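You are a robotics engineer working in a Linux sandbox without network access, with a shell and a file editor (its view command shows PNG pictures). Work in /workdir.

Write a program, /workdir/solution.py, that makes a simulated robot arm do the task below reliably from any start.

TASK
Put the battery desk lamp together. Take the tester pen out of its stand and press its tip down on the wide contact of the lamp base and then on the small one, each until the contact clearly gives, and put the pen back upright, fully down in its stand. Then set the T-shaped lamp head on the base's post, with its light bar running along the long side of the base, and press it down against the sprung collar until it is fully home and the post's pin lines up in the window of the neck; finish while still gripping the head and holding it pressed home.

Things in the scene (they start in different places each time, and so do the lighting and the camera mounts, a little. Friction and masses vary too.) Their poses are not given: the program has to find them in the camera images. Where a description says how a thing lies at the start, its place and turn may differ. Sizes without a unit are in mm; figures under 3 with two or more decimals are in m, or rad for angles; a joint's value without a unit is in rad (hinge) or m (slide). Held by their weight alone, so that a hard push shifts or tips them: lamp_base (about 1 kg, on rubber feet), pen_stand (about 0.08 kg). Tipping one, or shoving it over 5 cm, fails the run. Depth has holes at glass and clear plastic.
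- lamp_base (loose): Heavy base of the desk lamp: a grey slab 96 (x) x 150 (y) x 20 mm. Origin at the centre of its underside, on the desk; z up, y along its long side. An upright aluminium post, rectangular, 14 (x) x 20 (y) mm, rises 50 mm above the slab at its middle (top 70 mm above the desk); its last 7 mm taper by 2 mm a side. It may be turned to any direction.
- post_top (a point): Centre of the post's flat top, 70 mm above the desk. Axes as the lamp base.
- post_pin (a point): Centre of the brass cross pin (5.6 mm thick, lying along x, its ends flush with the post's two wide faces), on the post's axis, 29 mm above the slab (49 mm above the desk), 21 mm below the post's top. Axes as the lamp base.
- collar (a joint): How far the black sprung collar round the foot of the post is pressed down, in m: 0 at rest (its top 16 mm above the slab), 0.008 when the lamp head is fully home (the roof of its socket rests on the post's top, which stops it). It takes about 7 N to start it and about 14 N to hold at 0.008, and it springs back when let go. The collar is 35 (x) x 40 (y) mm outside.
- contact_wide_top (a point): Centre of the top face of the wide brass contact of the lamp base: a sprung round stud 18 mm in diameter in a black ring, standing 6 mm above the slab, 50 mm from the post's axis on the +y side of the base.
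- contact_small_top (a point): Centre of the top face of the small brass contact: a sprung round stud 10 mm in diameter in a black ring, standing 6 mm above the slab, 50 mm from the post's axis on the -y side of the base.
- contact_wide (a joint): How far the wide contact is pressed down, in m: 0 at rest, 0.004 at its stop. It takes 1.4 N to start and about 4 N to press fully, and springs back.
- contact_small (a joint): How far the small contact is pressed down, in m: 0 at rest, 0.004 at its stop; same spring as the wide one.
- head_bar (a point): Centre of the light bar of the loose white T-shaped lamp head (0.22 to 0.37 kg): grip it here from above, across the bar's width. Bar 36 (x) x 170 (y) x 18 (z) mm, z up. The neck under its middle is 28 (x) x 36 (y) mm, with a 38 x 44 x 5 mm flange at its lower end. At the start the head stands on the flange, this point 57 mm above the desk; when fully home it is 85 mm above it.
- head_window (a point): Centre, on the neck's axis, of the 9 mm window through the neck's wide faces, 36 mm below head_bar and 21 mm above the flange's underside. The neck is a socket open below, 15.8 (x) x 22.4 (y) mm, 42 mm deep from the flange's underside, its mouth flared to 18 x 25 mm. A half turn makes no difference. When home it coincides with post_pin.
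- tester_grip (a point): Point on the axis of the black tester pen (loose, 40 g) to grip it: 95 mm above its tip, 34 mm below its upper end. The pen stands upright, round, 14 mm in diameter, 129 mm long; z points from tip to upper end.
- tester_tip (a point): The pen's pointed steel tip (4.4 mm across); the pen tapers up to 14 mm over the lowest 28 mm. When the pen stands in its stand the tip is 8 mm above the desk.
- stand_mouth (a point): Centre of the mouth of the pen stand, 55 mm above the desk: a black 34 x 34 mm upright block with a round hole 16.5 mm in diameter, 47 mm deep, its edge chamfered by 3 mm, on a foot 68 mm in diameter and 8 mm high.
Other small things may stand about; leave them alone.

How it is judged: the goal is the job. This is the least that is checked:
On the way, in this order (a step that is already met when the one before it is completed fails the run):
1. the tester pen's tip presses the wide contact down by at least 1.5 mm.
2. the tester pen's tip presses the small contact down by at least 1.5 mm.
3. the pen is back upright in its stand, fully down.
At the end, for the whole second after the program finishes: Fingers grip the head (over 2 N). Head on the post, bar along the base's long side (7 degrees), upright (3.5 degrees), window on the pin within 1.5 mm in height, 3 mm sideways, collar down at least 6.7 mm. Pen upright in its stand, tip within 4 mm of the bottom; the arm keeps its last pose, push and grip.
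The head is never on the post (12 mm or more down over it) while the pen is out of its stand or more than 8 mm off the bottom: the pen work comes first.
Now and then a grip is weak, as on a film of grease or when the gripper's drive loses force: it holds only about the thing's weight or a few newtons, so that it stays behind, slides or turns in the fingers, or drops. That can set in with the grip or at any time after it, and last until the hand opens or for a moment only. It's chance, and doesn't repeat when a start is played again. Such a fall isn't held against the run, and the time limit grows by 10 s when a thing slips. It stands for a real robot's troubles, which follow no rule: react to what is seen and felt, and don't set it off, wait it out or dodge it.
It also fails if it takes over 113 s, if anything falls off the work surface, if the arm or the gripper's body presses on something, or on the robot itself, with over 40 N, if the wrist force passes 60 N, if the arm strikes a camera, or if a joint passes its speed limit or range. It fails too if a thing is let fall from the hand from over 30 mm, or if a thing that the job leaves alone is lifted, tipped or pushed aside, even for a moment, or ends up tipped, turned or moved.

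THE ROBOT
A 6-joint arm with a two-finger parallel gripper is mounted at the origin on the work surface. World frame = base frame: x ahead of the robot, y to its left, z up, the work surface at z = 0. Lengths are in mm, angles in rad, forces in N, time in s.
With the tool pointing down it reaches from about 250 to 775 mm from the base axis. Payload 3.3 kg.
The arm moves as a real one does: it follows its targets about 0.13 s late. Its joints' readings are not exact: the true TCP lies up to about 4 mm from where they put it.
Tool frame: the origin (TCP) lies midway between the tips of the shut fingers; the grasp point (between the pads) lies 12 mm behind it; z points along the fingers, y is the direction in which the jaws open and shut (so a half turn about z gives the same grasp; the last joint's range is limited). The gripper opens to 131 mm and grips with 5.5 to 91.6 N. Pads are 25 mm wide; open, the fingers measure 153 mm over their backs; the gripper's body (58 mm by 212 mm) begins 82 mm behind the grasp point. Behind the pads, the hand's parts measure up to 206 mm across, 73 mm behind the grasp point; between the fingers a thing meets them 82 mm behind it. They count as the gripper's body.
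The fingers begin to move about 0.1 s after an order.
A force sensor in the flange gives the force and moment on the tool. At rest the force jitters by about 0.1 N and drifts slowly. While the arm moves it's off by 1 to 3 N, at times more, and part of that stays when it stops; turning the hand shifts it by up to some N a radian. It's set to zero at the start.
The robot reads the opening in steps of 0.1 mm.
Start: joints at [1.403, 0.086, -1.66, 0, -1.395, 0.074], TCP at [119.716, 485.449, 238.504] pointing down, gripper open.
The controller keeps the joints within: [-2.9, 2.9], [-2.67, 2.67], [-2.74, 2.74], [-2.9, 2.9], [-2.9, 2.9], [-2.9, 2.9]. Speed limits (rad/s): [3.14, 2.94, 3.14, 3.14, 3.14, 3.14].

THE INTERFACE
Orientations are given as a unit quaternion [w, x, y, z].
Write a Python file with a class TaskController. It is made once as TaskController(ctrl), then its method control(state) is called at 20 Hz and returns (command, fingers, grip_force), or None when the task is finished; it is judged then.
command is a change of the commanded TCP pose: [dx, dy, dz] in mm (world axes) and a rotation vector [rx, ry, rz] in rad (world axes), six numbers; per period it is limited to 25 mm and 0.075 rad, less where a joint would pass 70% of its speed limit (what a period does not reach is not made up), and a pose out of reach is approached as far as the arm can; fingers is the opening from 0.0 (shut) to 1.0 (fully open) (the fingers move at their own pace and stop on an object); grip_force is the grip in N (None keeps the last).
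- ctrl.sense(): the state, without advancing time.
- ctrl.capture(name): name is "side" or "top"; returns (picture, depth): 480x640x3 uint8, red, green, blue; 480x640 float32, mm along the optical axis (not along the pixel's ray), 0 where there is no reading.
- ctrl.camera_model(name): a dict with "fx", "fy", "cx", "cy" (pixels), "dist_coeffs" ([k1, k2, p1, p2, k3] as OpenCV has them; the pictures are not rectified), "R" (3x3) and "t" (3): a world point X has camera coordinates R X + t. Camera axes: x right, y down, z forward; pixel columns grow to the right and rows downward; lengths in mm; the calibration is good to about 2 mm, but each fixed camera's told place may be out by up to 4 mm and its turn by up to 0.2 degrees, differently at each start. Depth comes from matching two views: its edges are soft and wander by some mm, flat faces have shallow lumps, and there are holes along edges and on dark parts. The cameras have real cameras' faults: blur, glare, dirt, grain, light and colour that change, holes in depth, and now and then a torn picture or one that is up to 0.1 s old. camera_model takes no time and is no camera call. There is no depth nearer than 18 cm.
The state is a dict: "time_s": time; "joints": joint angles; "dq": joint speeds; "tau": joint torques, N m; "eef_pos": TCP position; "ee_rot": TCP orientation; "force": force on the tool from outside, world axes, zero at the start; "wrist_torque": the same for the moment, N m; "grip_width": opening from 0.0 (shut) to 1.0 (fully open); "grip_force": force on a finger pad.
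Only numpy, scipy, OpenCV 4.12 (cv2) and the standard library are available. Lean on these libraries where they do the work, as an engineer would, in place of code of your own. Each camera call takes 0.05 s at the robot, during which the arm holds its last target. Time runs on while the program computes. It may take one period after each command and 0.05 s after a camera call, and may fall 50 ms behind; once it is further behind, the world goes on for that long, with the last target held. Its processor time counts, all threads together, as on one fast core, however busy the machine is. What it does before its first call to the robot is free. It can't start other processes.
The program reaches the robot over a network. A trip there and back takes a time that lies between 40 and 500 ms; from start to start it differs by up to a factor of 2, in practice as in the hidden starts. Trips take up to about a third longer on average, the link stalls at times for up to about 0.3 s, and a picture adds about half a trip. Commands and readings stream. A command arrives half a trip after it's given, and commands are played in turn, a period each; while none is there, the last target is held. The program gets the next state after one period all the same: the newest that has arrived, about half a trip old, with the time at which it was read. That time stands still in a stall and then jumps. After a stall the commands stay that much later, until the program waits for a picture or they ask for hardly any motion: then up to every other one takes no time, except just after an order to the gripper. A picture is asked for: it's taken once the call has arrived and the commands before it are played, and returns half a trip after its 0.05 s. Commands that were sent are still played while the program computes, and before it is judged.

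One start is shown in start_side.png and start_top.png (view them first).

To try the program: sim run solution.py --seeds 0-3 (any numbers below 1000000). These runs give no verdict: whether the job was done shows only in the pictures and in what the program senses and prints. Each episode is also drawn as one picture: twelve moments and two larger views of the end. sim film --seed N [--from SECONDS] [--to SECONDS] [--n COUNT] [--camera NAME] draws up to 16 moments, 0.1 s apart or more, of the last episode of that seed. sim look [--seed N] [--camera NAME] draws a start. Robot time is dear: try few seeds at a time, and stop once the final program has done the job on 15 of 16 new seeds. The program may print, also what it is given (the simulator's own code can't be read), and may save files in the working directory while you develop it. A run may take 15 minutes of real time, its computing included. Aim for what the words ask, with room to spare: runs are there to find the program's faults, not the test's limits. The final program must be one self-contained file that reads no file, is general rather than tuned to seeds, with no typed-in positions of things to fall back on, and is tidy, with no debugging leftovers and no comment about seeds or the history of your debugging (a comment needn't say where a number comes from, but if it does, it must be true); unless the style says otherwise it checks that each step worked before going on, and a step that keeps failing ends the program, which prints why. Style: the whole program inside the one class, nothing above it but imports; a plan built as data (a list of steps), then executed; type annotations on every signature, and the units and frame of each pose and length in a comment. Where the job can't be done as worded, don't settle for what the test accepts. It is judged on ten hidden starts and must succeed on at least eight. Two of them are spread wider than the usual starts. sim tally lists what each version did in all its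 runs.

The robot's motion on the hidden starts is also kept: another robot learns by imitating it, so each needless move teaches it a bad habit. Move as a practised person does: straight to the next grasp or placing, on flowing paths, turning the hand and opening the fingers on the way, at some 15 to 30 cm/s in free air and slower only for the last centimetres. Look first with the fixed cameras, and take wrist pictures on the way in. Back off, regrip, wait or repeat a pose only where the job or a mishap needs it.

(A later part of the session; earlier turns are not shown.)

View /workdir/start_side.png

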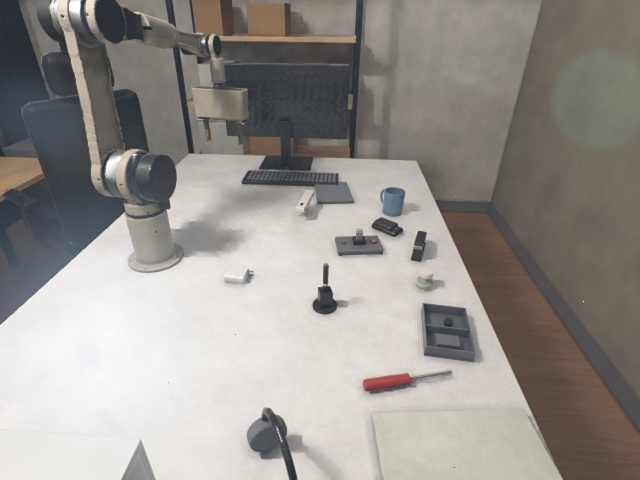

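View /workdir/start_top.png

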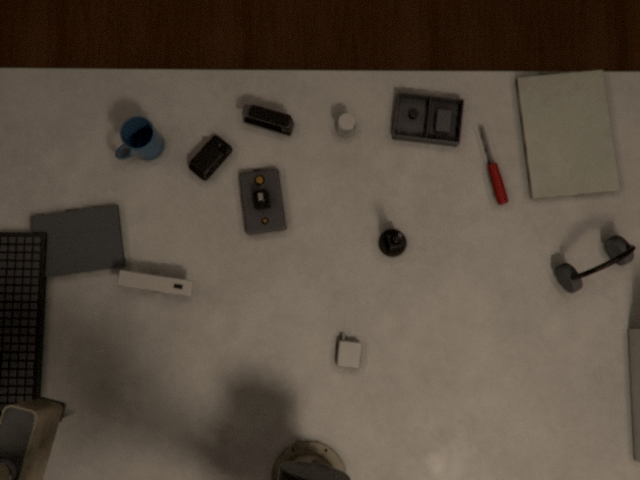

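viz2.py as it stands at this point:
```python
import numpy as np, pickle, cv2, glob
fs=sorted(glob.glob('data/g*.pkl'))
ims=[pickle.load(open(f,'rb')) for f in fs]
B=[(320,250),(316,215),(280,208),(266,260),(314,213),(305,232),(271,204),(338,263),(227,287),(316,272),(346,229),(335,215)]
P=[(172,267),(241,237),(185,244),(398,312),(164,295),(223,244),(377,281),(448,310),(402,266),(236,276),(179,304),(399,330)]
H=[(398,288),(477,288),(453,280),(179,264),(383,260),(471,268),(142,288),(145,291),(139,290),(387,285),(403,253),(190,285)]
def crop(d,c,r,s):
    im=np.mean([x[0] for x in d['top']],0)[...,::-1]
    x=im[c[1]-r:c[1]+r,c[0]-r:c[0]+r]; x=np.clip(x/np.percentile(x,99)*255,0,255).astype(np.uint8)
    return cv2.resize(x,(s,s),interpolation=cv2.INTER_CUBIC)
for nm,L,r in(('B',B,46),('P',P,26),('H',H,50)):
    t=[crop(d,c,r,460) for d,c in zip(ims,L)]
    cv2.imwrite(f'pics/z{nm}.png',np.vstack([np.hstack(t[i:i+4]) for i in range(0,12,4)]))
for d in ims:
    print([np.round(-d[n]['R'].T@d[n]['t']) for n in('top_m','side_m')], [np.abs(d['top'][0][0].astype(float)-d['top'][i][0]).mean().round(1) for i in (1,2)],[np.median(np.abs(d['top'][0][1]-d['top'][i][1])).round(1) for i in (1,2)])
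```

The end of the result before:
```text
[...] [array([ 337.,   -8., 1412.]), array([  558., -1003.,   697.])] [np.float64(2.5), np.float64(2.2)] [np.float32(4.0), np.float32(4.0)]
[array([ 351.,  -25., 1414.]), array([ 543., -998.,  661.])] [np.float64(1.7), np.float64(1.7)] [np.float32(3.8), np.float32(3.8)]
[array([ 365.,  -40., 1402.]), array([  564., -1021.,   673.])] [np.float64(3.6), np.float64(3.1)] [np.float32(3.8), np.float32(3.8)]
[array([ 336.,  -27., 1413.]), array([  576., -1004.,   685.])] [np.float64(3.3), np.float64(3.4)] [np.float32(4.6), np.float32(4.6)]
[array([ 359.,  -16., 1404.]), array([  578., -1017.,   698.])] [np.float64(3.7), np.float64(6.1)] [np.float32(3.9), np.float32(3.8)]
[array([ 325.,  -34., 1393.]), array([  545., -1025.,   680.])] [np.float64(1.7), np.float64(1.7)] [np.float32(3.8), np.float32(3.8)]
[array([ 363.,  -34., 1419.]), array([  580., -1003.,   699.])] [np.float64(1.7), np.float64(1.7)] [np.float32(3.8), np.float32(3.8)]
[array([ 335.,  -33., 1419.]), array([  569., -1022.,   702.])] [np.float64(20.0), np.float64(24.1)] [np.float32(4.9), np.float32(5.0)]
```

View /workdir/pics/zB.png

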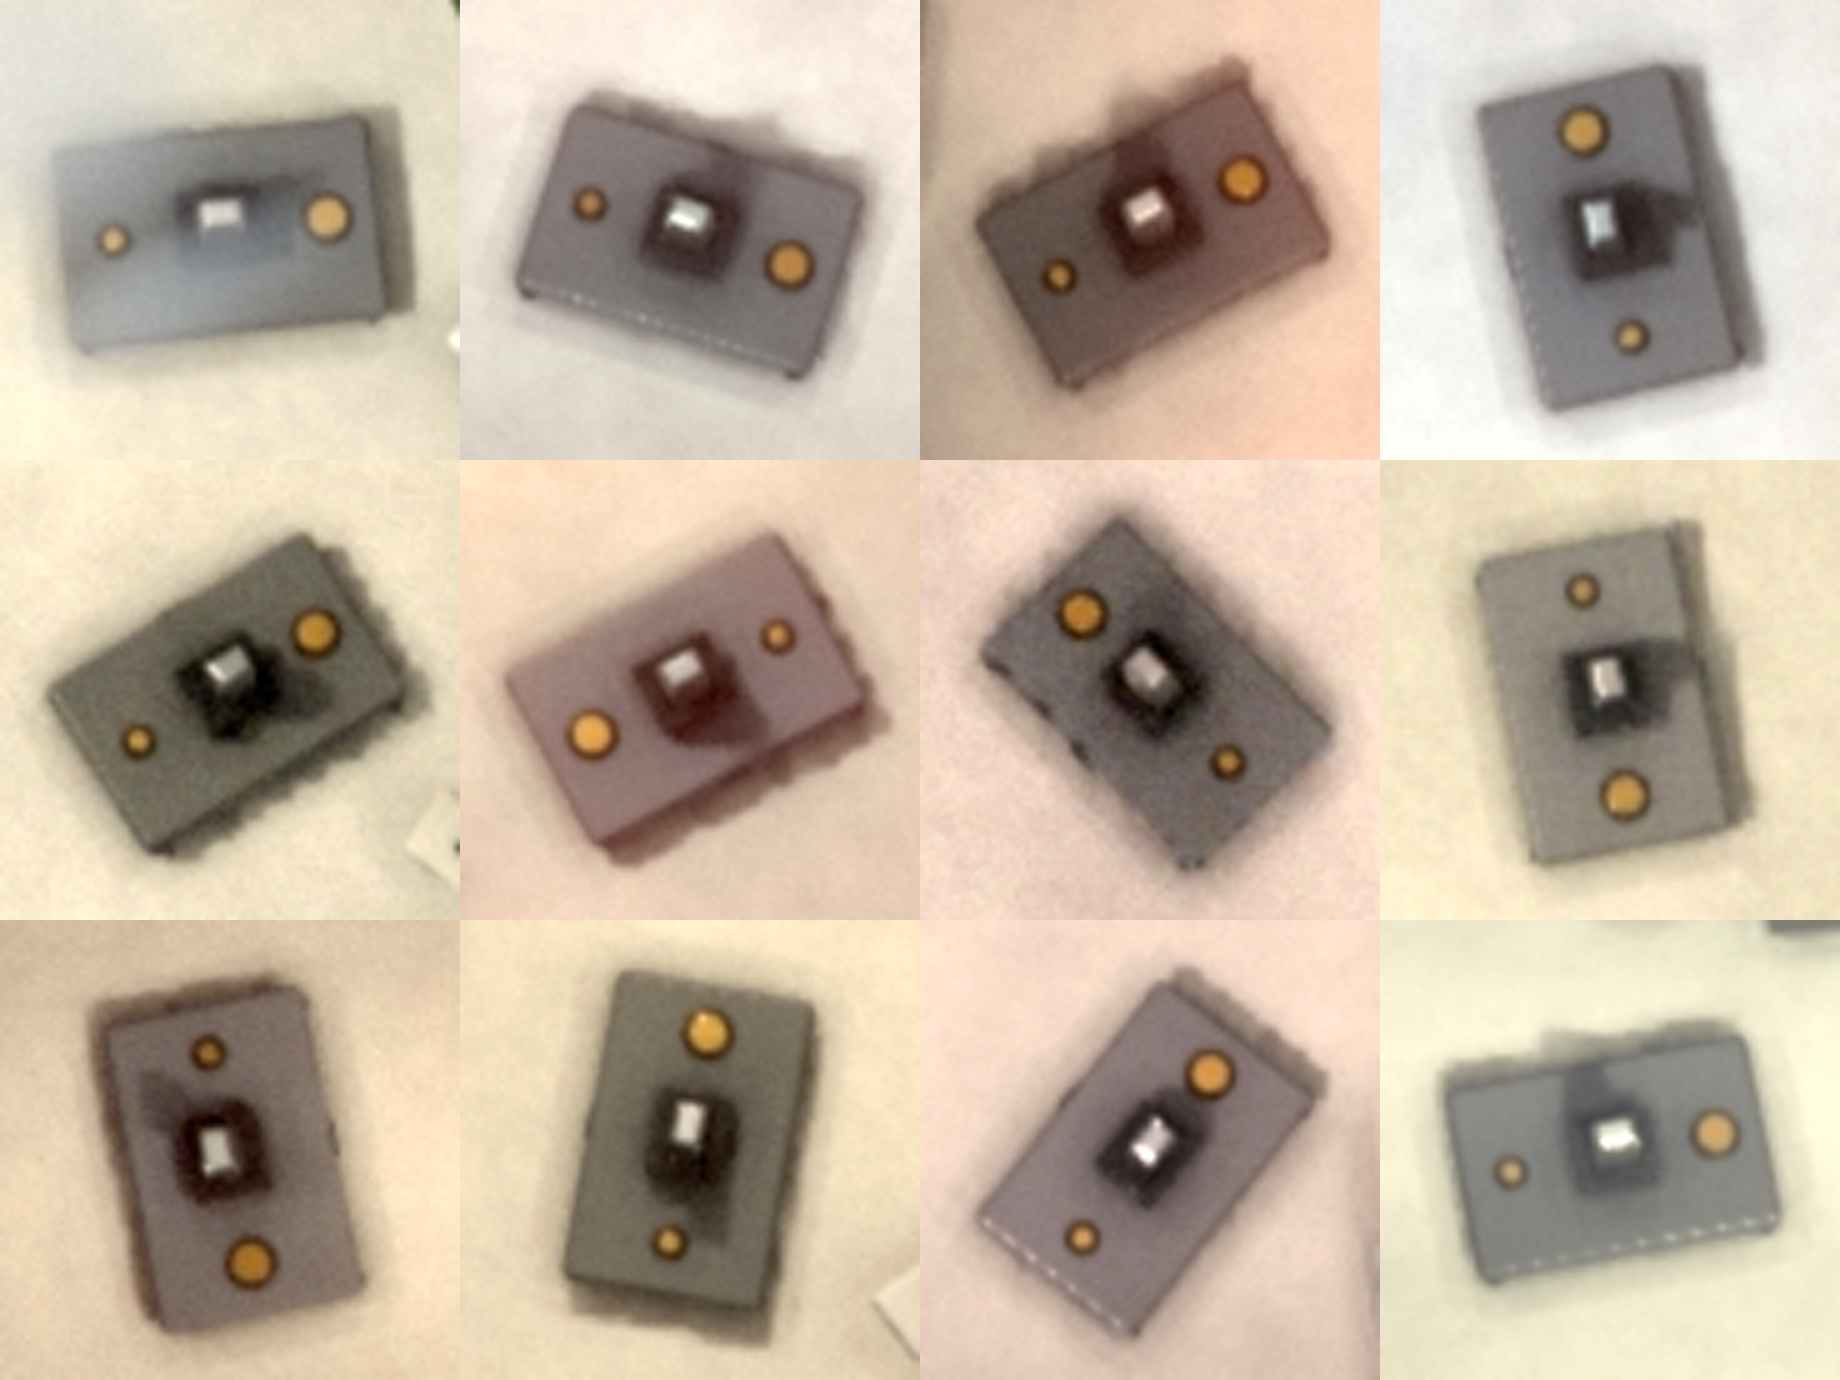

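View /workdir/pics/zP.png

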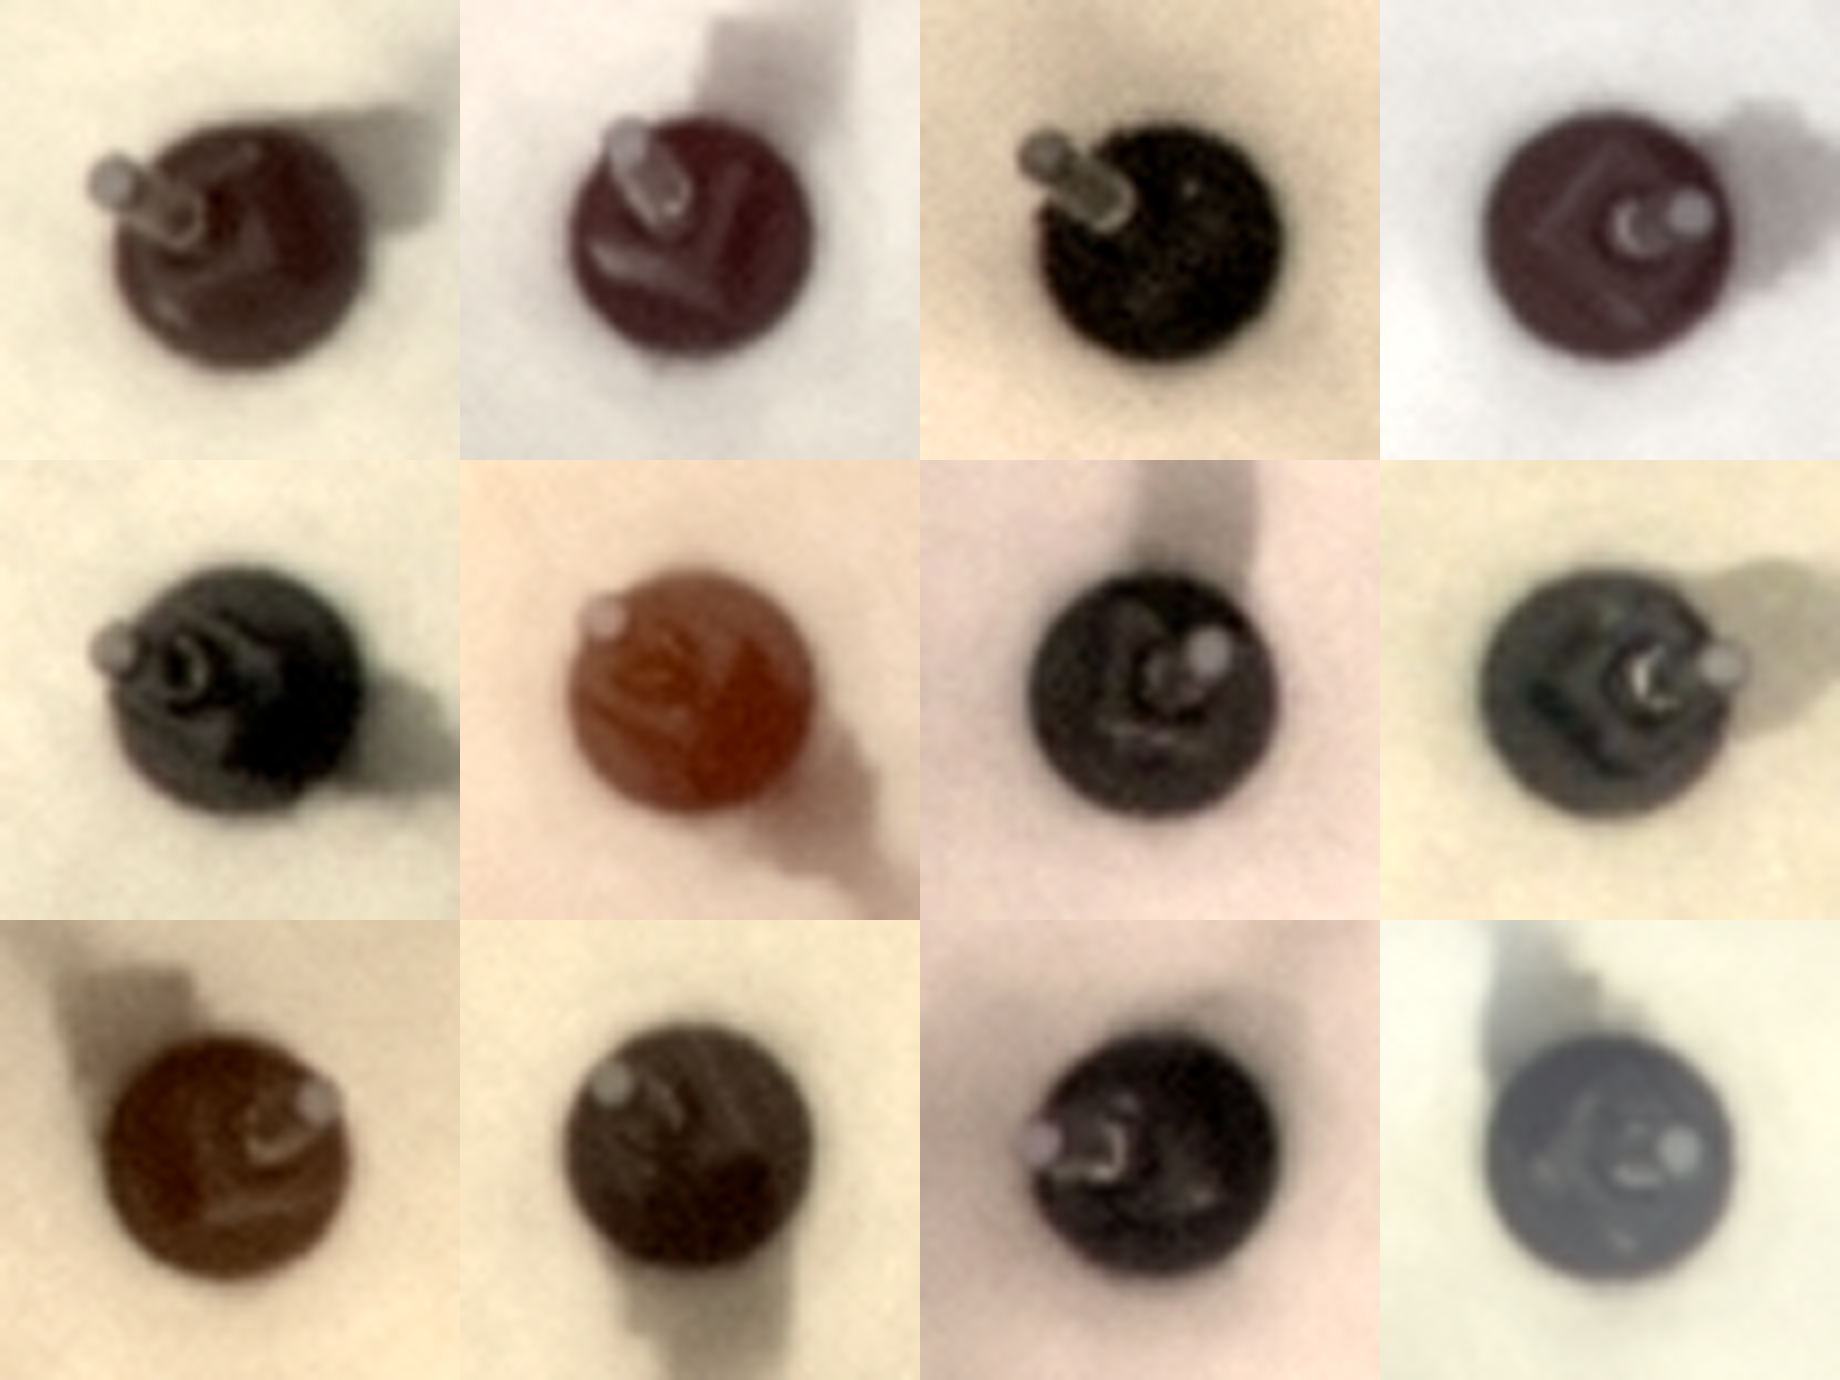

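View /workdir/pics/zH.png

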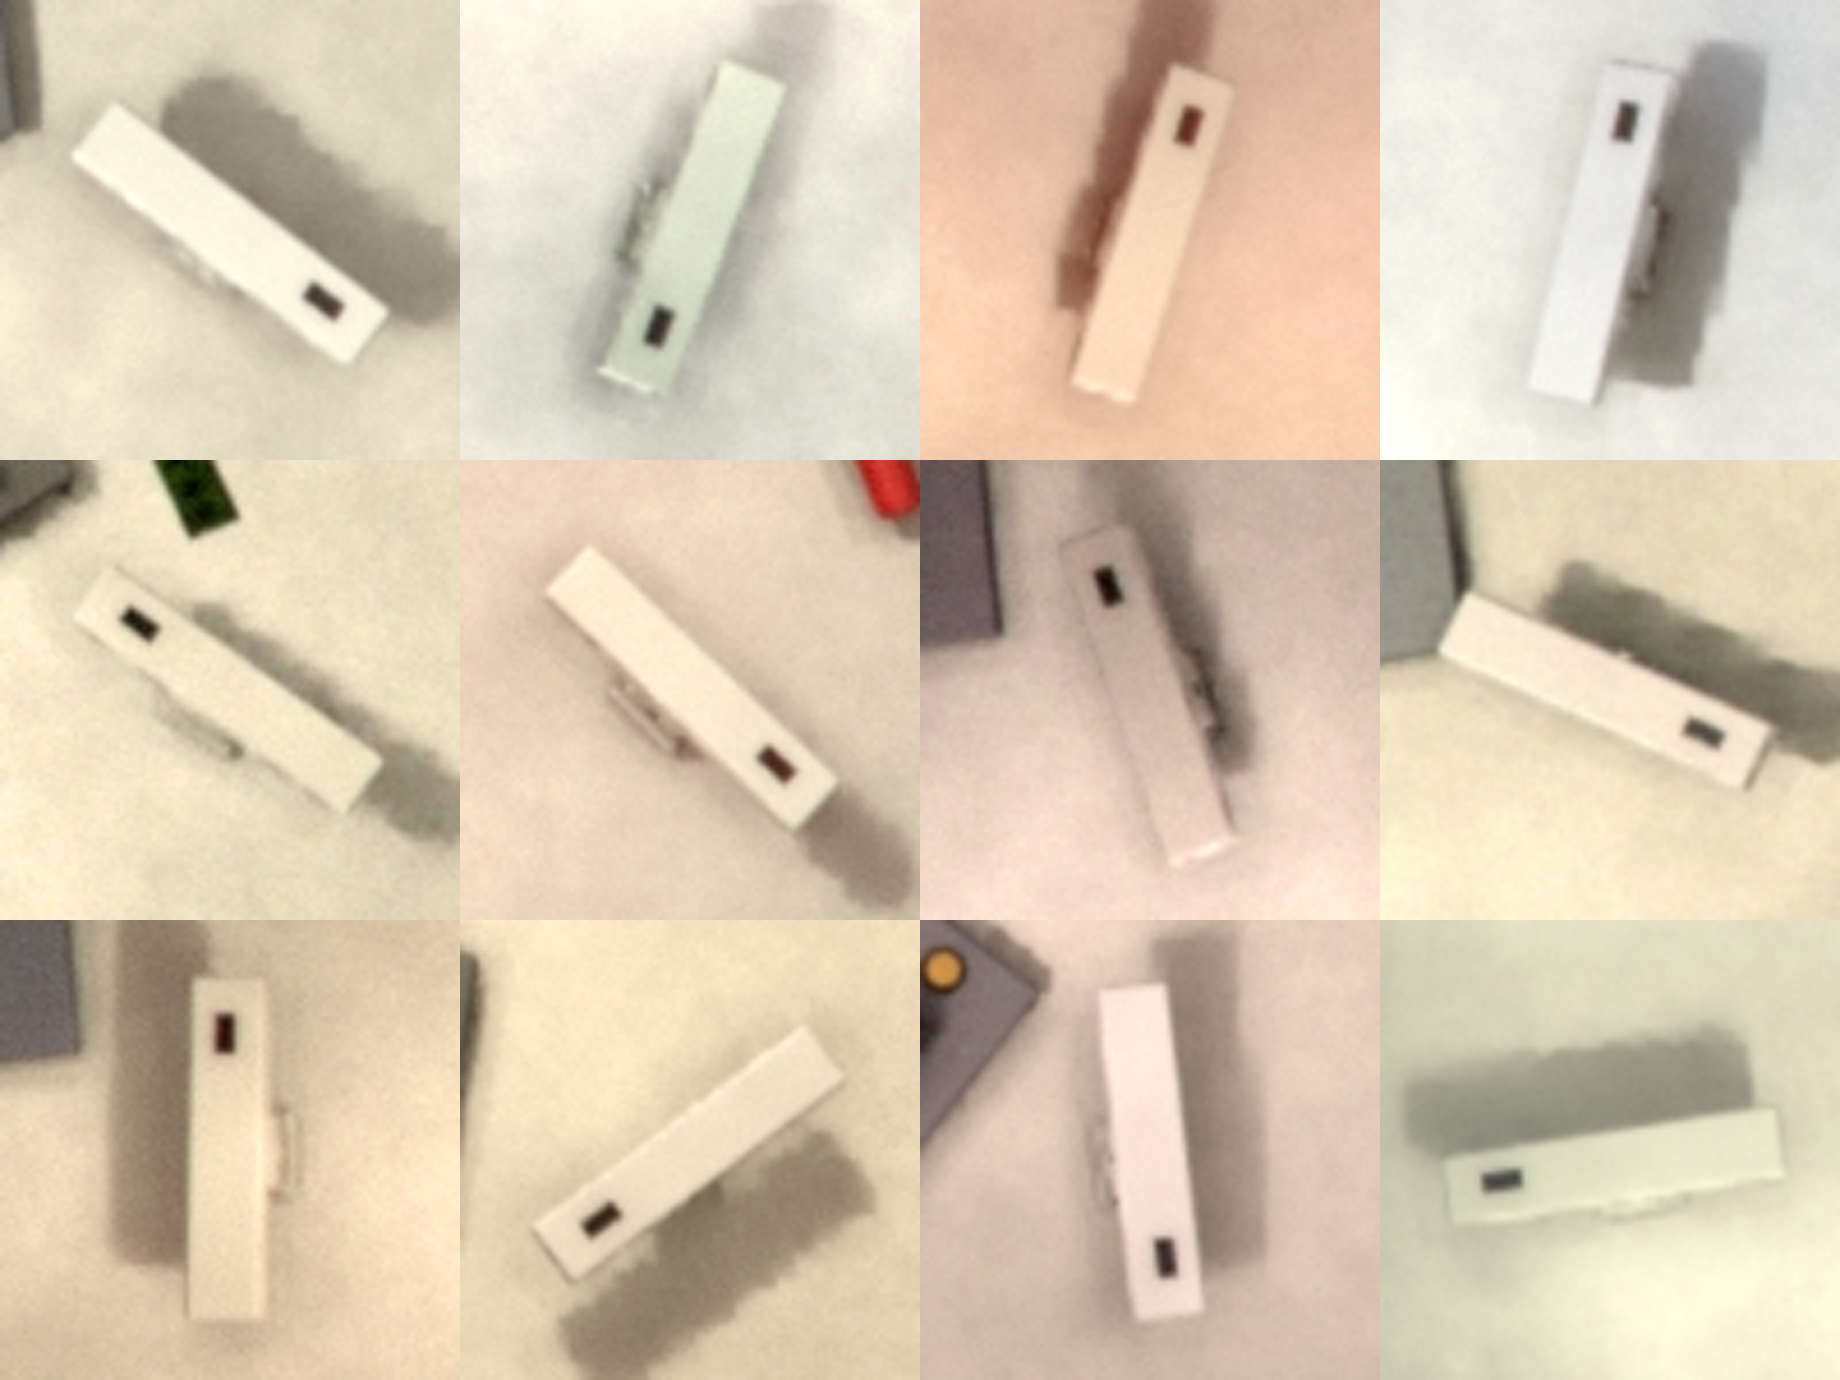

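```bash
cd /workdir; cat > per.py <<'E'
import numpy as np, cv2
from scipy import ndimage, optimize
def project(m,P):
    P=np.asarray(P,float); C=P@m['R'].T+m['t']; x=C[...,0]/C[...,2]; y=C[...,1]/C[...,2]
    k1,k2,p1,p2,k3=m['dist_coeffs']; r=x*x+y*y; g=1+r*(k1+r*(k2+r*k3))
    return np.stack([m['fx']*(x*g+2*p1*x*y+p2*(r+2*x*x))+m['cx'], m['fy']*(y*g+p1*(r+2*y*y)+2*p2*x*y)+m['cy']],-1)
def sample(im,m,P):
    uv=project(m,P).astype(np.float32)
    return cv2.remap(im,uv,None,cv2.INTER_CUBIC,borderMode=cv2.BORDER_REPLICATE)
def patch(im,m,c,z,yaw,hx,hy,s):
    a,b=np.meshgrid(np.arange(-hx,hx+s/2,s),np.arange(-hy,hy+s/2,s),indexing='ij')
    co,si=np.cos(yaw),np.sin(yaw)
    return sample(im,m,np.stack([c[0]+a*co-b*si,c[1]+a*si+b*co,np.full(a.shape,z)],-1))
def heights(dep,m):
    v,u=np.mgrid[:480,:640]
    ray=np.stack([(u-m['cx'])/m['fx'],(v-m['cy'])/m['fy'],np.ones(u.shape)],-1)@m['R'][:,2]
    z=(ray*dep-m['t']@m['R'][:,2]).astype(np.float32)
    ok=(dep>0).astype(np.float32)
    z=cv2.GaussianBlur(z*ok,(0,0),1.2)/(cv2.GaussianBlur(ok,(0,0),1.2)+1e-6)
    return z-np.median(z[(np.abs(z)<25)&(dep>0)])
E
cat > t1.py <<'E'
import pickle,glob
from per import *
fs=sorted(glob.glob('data/g*.pkl')); ims=[pickle.load(open(f,'rb')) for f in fs]
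t=[]
for d in ims:
    m=d['top_m']; z=heights(d['top'][0][1],m)
    h=patch(z,m,(480,0),40,0,330,560,2.)
    t.append(cv2.applyColorMap(np.clip((h+10)*255/110,0,255).astype(np.uint8),cv2.COLORMAP_TURBO))
cv2.imwrite('pics/h.png',np.vstack([np.hstack(t[i:i+3]) for i in range(0,12,3)]))
E
python3 t1.py
```

View /workdir/pics/h.png

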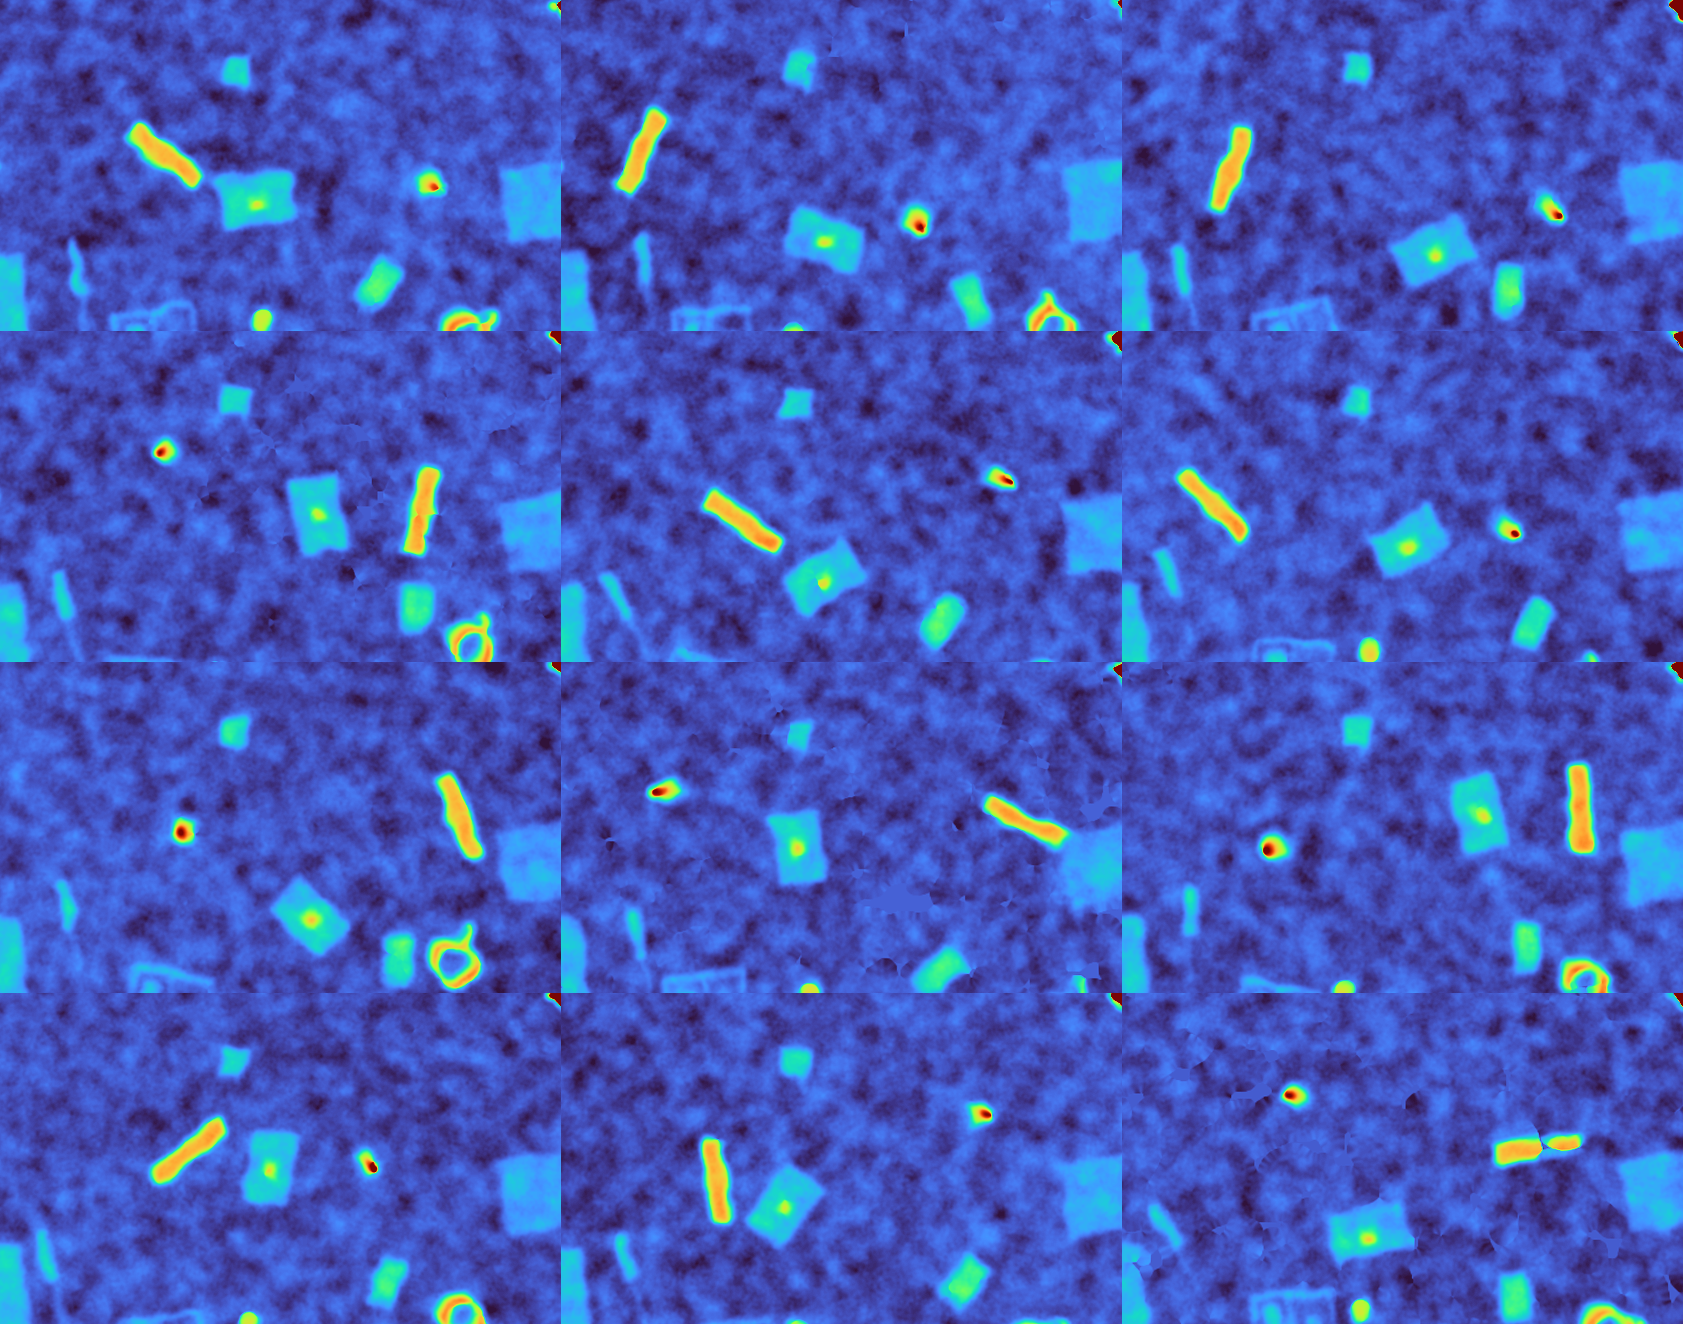

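```bash
cd /workdir; cat >> per.py <<'E'
def box(a,b,hx,hy): return np.maximum(np.abs(a)-hx,np.abs(b)-hy)
def search(score,S,kern,yaws):
    best=[]
    a,b=np.mgrid[-112:113:S,-112:113:S].astype(float)
    for y in yaws:
        k=kern(a*np.cos(y)+b*np.sin(y),-a*np.sin(y)+b*np.cos(y))
        best.append(cv2.filter2D(score,-1,k.astype(np.float32)))
    return np.array(best)
def contrast(inner,outer): 
    ring=outer&~inner
    return inner/inner.sum()-ring/ring.sum()
C=np.array([440.,0]);HX,HY,S=400,720,4
gx,gy=np.meshgrid(np.arange(-HX,HX+1,S)+C[0],np.arange(-HY,HY+1,S)+C[1],indexing='ij')
reach=(np.hypot(gx,gy)>220)&(np.hypot(gx,gy)<800)
def peak(r):
    r=np.where(reach,r,-9); k,i,j=np.unravel_index(r.argmax(),r.shape); return k,np.array([gx[i,j],gy[i,j]]),r[k,i,j]
def blobfit(im,m,c,z,yaw,half,shapes):
    a,b=np.mgrid[-half[0]:half[0]+.1:1.,-half[1]:half[1]+.1:1.]
    pix=patch(im,m,c,z,yaw,half[0],half[1],1.).reshape(-1,3)
    def res(p):
        A=np.stack([np.ones(a.size),a.ravel(),b.ravel()]+[np.tanh(d.ravel()/p[2]) for d in shapes(a-p[0],b-p[1])],1)
        return (A@np.linalg.lstsq(A,pix,rcond=None)[0]-pix).ravel()
    s=optimize.least_squares(res,[0,0,2.5],bounds=([-6,-6,1.5],[6,6,6]),xtol=1e-3,ftol=1e-4)
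    co,si=np.cos(yaw),np.sin(yaw)
    return c+np.array([co*s.x[0]-si*s.x[1],si*s.x[0]+co*s.x[1]]),1-2*s.cost/((pix-pix.mean(0))**2).sum()
def find_base(im,z,m):
    h=patch(z,m,C,20,0,HX,HY,S); sc=((h>11)&(h<70)).astype(np.float32)
    yaws=np.arange(0,np.pi,np.pi/18)
    k,c,s=peak(search(sc,S,lambda a,b:contrast(box(a,b,48,75)<0,box(a,b,62,89)<0),yaws)+
      search(np.clip((h-20)/25,0,1),S,lambda a,b:contrast(np.hypot(a,b)<14,np.hypot(a,b)<44),[0])*.3)
    p=patch(im,m,c,26,0,80,80,1.); br=p[...,0]*1.0+p[...,1]*.3-p[...,2]*1.0
    a,b=np.mgrid[-14:15,-14:15]; r=np.hypot(a,b)
    W=cv2.filter2D(br,-1,contrast(r<8,r<14)); Sm=cv2.filter2D(br,-1,contrast(r<4.5,r<10))
    best=(-1,)
    for y in yaws[k]+np.pi/2+np.concatenate([np.arange(-.3,.3,.02),np.pi+np.arange(-.3,.3,.02)]):
        d=np.round(50*np.array([np.cos(y),np.sin(y)])).astype(int)
        t=W[65+d[0]:96+d[0],65+d[1]:96+d[1]]+Sm[65-d[0]:96-d[0],65-d[1]:96-d[1]]
        if t.max()>best[0]: best=(t.max(),c+np.array(np.unravel_index(t.argmax(),t.shape))-15,d)
    _,c,d=best
    w,q1=blobfit(im,m,c+d,26,0,(16,16),lambda a,b:[np.hypot(a,b)-9,np.hypot(a,b)-12])
    s_,q2=blobfit(im,m,c-d,26,0,(12,12),lambda a,b:[np.hypot(a,b)-5,np.hypot(a,b)-8])
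    return dict(c=(w+s_)/2,yaw=np.arctan2(*(w-s_)[::-1]),L=np.linalg.norm(w-s_),q=np.array([s,q1,q2]))
def find_stand(im,z,m):
    g=im.mean(2); lg=np.log(patch(g,m,C,8,0,HX,HY,S).clip(0)+8)
    h=patch(z,m,C,55,0,HX,HY,S)
    r=search(-lg,S,lambda a,b:contrast(np.hypot(a,b)<33,np.hypot(a,b)<46),[0]).clip(0,.5)*2+search(np.clip(h/55,0,1),S,lambda a,b:contrast(np.hypot(a,b)<18,np.hypot(a,b)<60),[0])
    k,c,s=peak(r)
    th=np.arange(0,2*np.pi,np.pi/36); u=np.stack([np.cos(th),np.sin(th)],1)
    for rr in (np.arange(22,46,.25),np.arange(29,39.1,.25)):
        P=c+rr[None,:,None]*u[:,None]; pr=sample(g,m,np.dstack([P,np.full(P.shape[:2],5.)]))
        gr=ndimage.gaussian_filter1d(pr,4,axis=1,order=1,mode='nearest'); E=c+rr[gr.argmax(1)][:,None]*u
        f=optimize.least_squares(lambda p:np.linalg.norm(E-p[:2],axis=1)-p[2],[*c,34],loss='cauchy',f_scale=.5); c=f.x[:2]
    return dict(c=c,r=f.x[2],q=np.array([s,np.mean(np.abs(f.fun)<1)]))
def find_head(im,z,m):
    h=patch(z,m,C,66,0,HX,HY,S); sc=((h>42)&(h<85)).astype(np.float32)
    yaws=np.arange(0,np.pi,np.pi/36)
    k,c,s=peak(search(sc,S,lambda a,b:contrast(box(a,b,85,18)<0,box(a,b,99,32)<0),yaws)); y=yaws[k]
    g=im.mean(2); p=patch(g,m,c,66,y,85,20,1.)
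    a,b=np.mgrid[-14:15,-10:11]; t=cv2.filter2D(p,-1,-contrast(box(a,b,9,4.5)<0,box(a,b,15,11)<0))
    t[:8]=t[-8:]=t[45:-45]=t[:,:8]=t[:,-8:]=-99
    i,j=np.unravel_index(t.argmax(),t.shape); u=np.array([np.cos(y),np.sin(y)]); n=np.array([-u[1],u[0]])
    sw=c+(i-85)*u+(j-20)*n
    if i<85:y+=np.pi
    sw,q=blobfit(im,m,sw,66,y,(17,12),lambda a,b:[box(a,b,10,5)])
    al=np.arange(-135,22,3.); best=[]
    ys=y+np.arange(-.15,.15,.004)
    for yy in ys:
        p=patch(im,m,sw-58*np.array([np.cos(yy),np.sin(yy)]),66,yy,80,20,2.)
        gr=np.linalg.norm(p[:,[2,-1]]-p[:,[0,-3]],axis=2)
        best.append(np.sqrt(gr).mean())
    y=ys[np.argmax(ndimage.gaussian_filter1d(best,2))]
    p=patch(im,m,sw,66,y,160,12,.25).mean(1); gr=np.linalg.norm(ndimage.gaussian_filter1d(p,4,axis=0,order=1),axis=1); x=np.arange(-160,160.1,.25)
    e=[x[(x>lo)&(x<hi)][gr[(x>lo)&(x<hi)].argmax()] for lo,hi in((-150,-136),(20,34))]
    return dict(sw=sw,yaw=y,c=sw-58*np.array([np.cos(y),np.sin(y)]),q=np.array([s,q]),e=np.array(e),cam=np.dot(-(m['R'].T@m['t'])[:2]-sw,[np.cos(y),np.sin(y)]))
E
cat > t1.py <<'E'
import pickle,glob,time
from per import *
np.set_printoptions(precision=2,suppress=True,linewidth=200)
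fs=sorted(glob.glob('data/g*.pkl')); ims=[pickle.load(open(f,'rb')) for f in fs]
for f in (find_base,find_stand,find_head):
  for k,d in enumerate(ims):
    m=d['top_m']; R=[]
    for im,dep in d['top']:
        t=time.time(); R.append(f(im.astype(np.float32),heights(dep,m),m)); t=time.time()-t
    print(k,' '.join(f'{a}={np.round(v,2)}' for a,v in R[0].items()),'sd',np.ptp([r['c'] for r in R],axis=0),round(t,2))
E
python3 t1.py
```

```text
0 c=[551.92 -47.22] yaw=-1.47 L=99.72 q=[0.94 0.91 0.89] sd [0.08 0.04] 0.66
1 c=[632.97 -31.57] yaw=-1.89 L=99.59 q=[1.08 0.96 0.95] sd [0.05 0.02] 0.51
2 c=[657.21  64.23] yaw=-1.06 L=99.58 q=[1.06 0.94 0.9 ] sd [0.09 0.02] 0.52
3 c=[517.26  79.  ] yaw=0.22 L=99.69 q=[1.11 0.95 0.92] sd [0.03 0.03] 0.79
4 c=[645.9 -34.2] yaw=-0.99 L=100.01 q=[1.07 0.9  0.91] sd [0.25 0.11] 0.52
5 c=[576.22  15.17] yaw=2.08 L=99.81 q=[1.05 0.95 0.93] sd [0.02 0.05] 0.5
6 c=[664.58  61.18] yaw=0.78 L=100.04 q=[1.1  0.91 0.9 ] sd [0.12 0.03] 0.5
7 c=[524.9  -85.28] yaw=-2.97 L=99.59 q=[1.11 0.93 0.95] sd [0.06 0.05] 0.83
8 c=[452.66 156.57] yaw=-2.9 L=99.83 q=[1.06 0.95 0.95] sd [0.06 0.05] 0.53
9 c=[502.54 -17.48] yaw=-0.15 L=99.93 q=[1.09 0.92 0.88] sd [0.03 0.01] 0.51
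10 c=[ 576.83 -113.92] yaw=-0.63 L=99.57 q=[1.08 0.88 0.97] sd [0.04 0.03] 0.53
11 c=[632.78 -68.36] yaw=-1.39 L=99.77 q=[0.98 0.97 0.97] sd [0.04 0.02] 0.53
0 c=[511.47 292.88] r=33.58 q=[1.77 0.89] sd [0.3  0.04] 0.11
1 c=[587.23 149.34] r=33.45 q=[1.83 0.9 ] sd [0.04 0.09] 0.11
2 c=[565.87 291.51] r=33.32 q=[1.74 0.85] sd [0.08 0.34] 0.1
3 c=[ 392.51 -230.86] r=33.4 q=[1.82 1.  ] sd [0.07 0.11] 0.09
4 c=[443.45 314.12] r=33.56 q=[1.76 0.92] sd [0.02 0.11] 0.11
5 c=[542.92 209.26] r=33.79 q=[1.77 0.92] sd [0.12 0.07] 0.1
6 c=[ 483.85 -190.59] r=33.4 q=[1.86 1.  ] sd [0.11 0.15] 0.11
7 c=[ 408.41 -345.41] r=33.72 q=[1.78 0.9 ] sd [0.07 0.09] 0.11
8 c=[ 516.34 -253.7 ] r=33.52 q=[1.86 0.9 ] sd [0.1  0.11] 0.13
9 c=[485.   171.13] r=33.26 q=[1.75 0.96] sd [0.01 0.08] 0.12
10 c=[390.81 275.74] r=33.28 q=[1.79 0.83] sd [0.22 0.22] 0.11
11 c=[ 357.24 -215.58] r=33.57 q=[1.83 1.  ] sd [0.13 0.03] 0.1
0 sw=[ 423.16 -269.74] yaw=4.06 c=[ 458.17 -223.5 ] q=[0.82 0.98] e=[-139.5    27.75] cam=-137.96 sd [0.15 0.06] 1.16
1 sw=[ 401.45 -376.14] yaw=2.74 c=[ 454.82 -398.85] q=[0.87 0.98] e=[-137.25   32.25] cam=205.09 sd [0.05 0.02] 1.01
2 sw=[ 535.24 -357.19] yaw=5.94 c=[ 480.7  -337.47] q=[0.83 0.98] e=[-141.5   27. ] cam=-302.98 sd [0.08 0.23] 1.0
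3 sw=[560.85 264.42] yaw=6.06 c=[504.3  277.33] q=[0.87 0.98] e=[-138.25   26.75] cam=-156.84 sd [0.03 0.02] 1.21
4 sw=[ 560.87 -149.94] yaw=0.95 c=[ 526.94 -196.98] q=[0.89 0.97] e=[-138.25   30.  ] cam=-15.66 sd [0.05 0.12] 0.98
5 sw=[ 456.49 -411.77] yaw=3.96 c=[ 495.91 -369.23] q=[0.82 0.97] e=[-141.     28.25] cam=-211.73 sd [0.1  0.03] 0.86
6 sw=[508.8  370.49] yaw=0.36 c=[454.49 350.11] q=[0.84 0.97] e=[-141.5    30.25] cam=-279.24 sd [0.06 0.05] 0.85
7 sw=[445.21 308.95] yaw=4.28 c=[469.62 361.56] q=[0.79 0.98] e=[-138.5    28.75] cam=350.9 sd [0.13 0.05] 0.85
8 sw=[498.82 353.8 ] yaw=0.07 c=[440.96 349.78] q=[0.85 0.97] e=[-139.75   26.75] cam=-165.5 sd [0.03 0.08] 0.85
9 sw=[ 430.67 -136.37] yaw=2.25 c=[ 467.14 -181.46] q=[0.88 0.97] e=[-137.75   28.25] cam=145.9 sd [0.02 0.03] 0.9
10 sw=[ 467.28 -254.01] yaw=3.29 c=[ 524.67 -245.66] q=[0.82 0.97] e=[-137.25   29.5 ] cam=71.25 sd [0.02 0.04] 1.27
11 sw=[449.27 322.88] yaw=1.7 c=[456.71 265.36] q=[0.69 0.98] e=[-139.   27.] cam=-338.59 sd [0.07 0.17] 0.92
```

```bash
cd /workdir; sed -i 's/58\*/55*/g' per.py; cat per.py > ex1.py; cat >> ex1.py <<'E'
import pickle,time
from scipy.spatial.transform import Rotation as Rot
class TaskController:
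    def __init__(s,c): s.c=c; s.g=s.run(); s.f=1.; s.F=20; s.log=[]; s.shots=[]
    def control(s,st):
        s.st=st
        try: d=next(s.g)
        except StopIteration:
            pickle.dump(dict(log=s.log,shots=s.shots,m=s.m,obj=s.obj),open('data/e%d.pkl'%time.time_ns(),'wb')); return None
        s.log.append((st,s.p.copy(),s.f)); return d,s.f,s.F
    def step(s,p):
        d=p-s.p; s.p=p.copy(); return [*d[:3],0,0,d[3]]
    def move(s,p,v=200):
        p=np.array(p,float); a=s.p.copy(); n=int(max(np.linalg.norm((p-a)[:3])/v,abs(p[3]-a[3])/.8,.3)*30)+1
        for i in range(1,n+1):
            t=i/n; yield s.step(a+(p-a)*t*t*(3-2*t))
    def wait(s,n):
        for i in range(n): yield [0]*6
    def shot(s,name):
        yield from s.wait(6)
        s.shots.append((name,s.c.capture('top'),s.c.capture('side'),s.c.sense()))
    def run(s):
        s.m={n:s.c.camera_model(n) for n in('top','side')}; m=s.m['top']
        R=Rot.from_quat(s.st['ee_rot'],scalar_first=True).as_matrix()
        s.p=np.array([*s.st['eef_pos'],np.arctan2(R[1,0],R[0,0])])
        yield from s.shot('start')
        im,dep=s.shots[0][1]; im=im.astype(np.float32); z=heights(dep,m)
        B,P,H=s.obj=[f(im,z,m) for f in(find_base,find_stand,find_head)]
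        s.f=50/131
        yield from s.move([*P['c'],170,np.pi/2]); yield from s.shot('penhover')
        yield from s.move([*P['c'],95,np.pi/2],100); yield from s.shot('penopen')
        s.f=0; yield from s.wait(25); yield from s.shot('pengrip')
        yield from s.move([*P['c'],185,np.pi/2],100); yield from s.shot('penup')
        w=B['c']+50*np.array([np.cos(B['yaw']),np.sin(B['yaw'])])
        yield from s.move([*w,185,np.pi/2]);yield from s.move([*w,123,np.pi/2],100); yield from s.shot('wide')
        f0=s.st['force'][2]
        while s.st['force'][2]-f0<7 and s.p[2]>100: yield s.step(s.p-[0,0,.2,0])
        yield from s.shot('press')
        yield from s.move([*w,185,np.pi/2],100)
        for y in (.8,0,-.8):
            yield from s.move([*w,185,y]); yield from s.shot('yaw')
E
sim run ex1.py --seeds 0-0; sim run ex1.py --seeds 3-3; ls pics data
```

```text
seed 0: ran (31.42 s, 0.94 s of it while the program computed)
  peaks (forces smoothed over 0.04 s; joint_speed as a share of its limit): {'wrist_N': 10.8, 'joint_speed': 0.25}
seed 0 drawn, picture: /workdir/pics/film_13_0.png
1 run
seed 3: ran (31.91 s, 0.53 s of it while the program computed)
  peaks (forces smoothed over 0.04 s; joint_speed as a share of its limit): {'wrist_N': 11.85, 'joint_speed': 0.25}
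seed 3 drawn, picture: /workdir/pics/film_14_3.png
1 run
data:
e1799223583758499664.pkl
e1799223660678272230.pkl
g1799223229127219288.pkl
g1799223229803312324.pkl
g1799223260014566371.pkl
g1799223261252083197.pkl
g1799223261833010242.pkl
g1799223262501751618.pkl
g1799223278059316177.pkl
g1799223281577173430.pkl
g1799223282744150476.pkl
g1799223282998881743.pkl
g1799223293055256421.pkl
g1799223296477857906.pkl

pics:
all_side.png
all_top.png
d.png
film_13_0.png
film_14_3.png
h.png
zB.png
zH.png
zP.png
```

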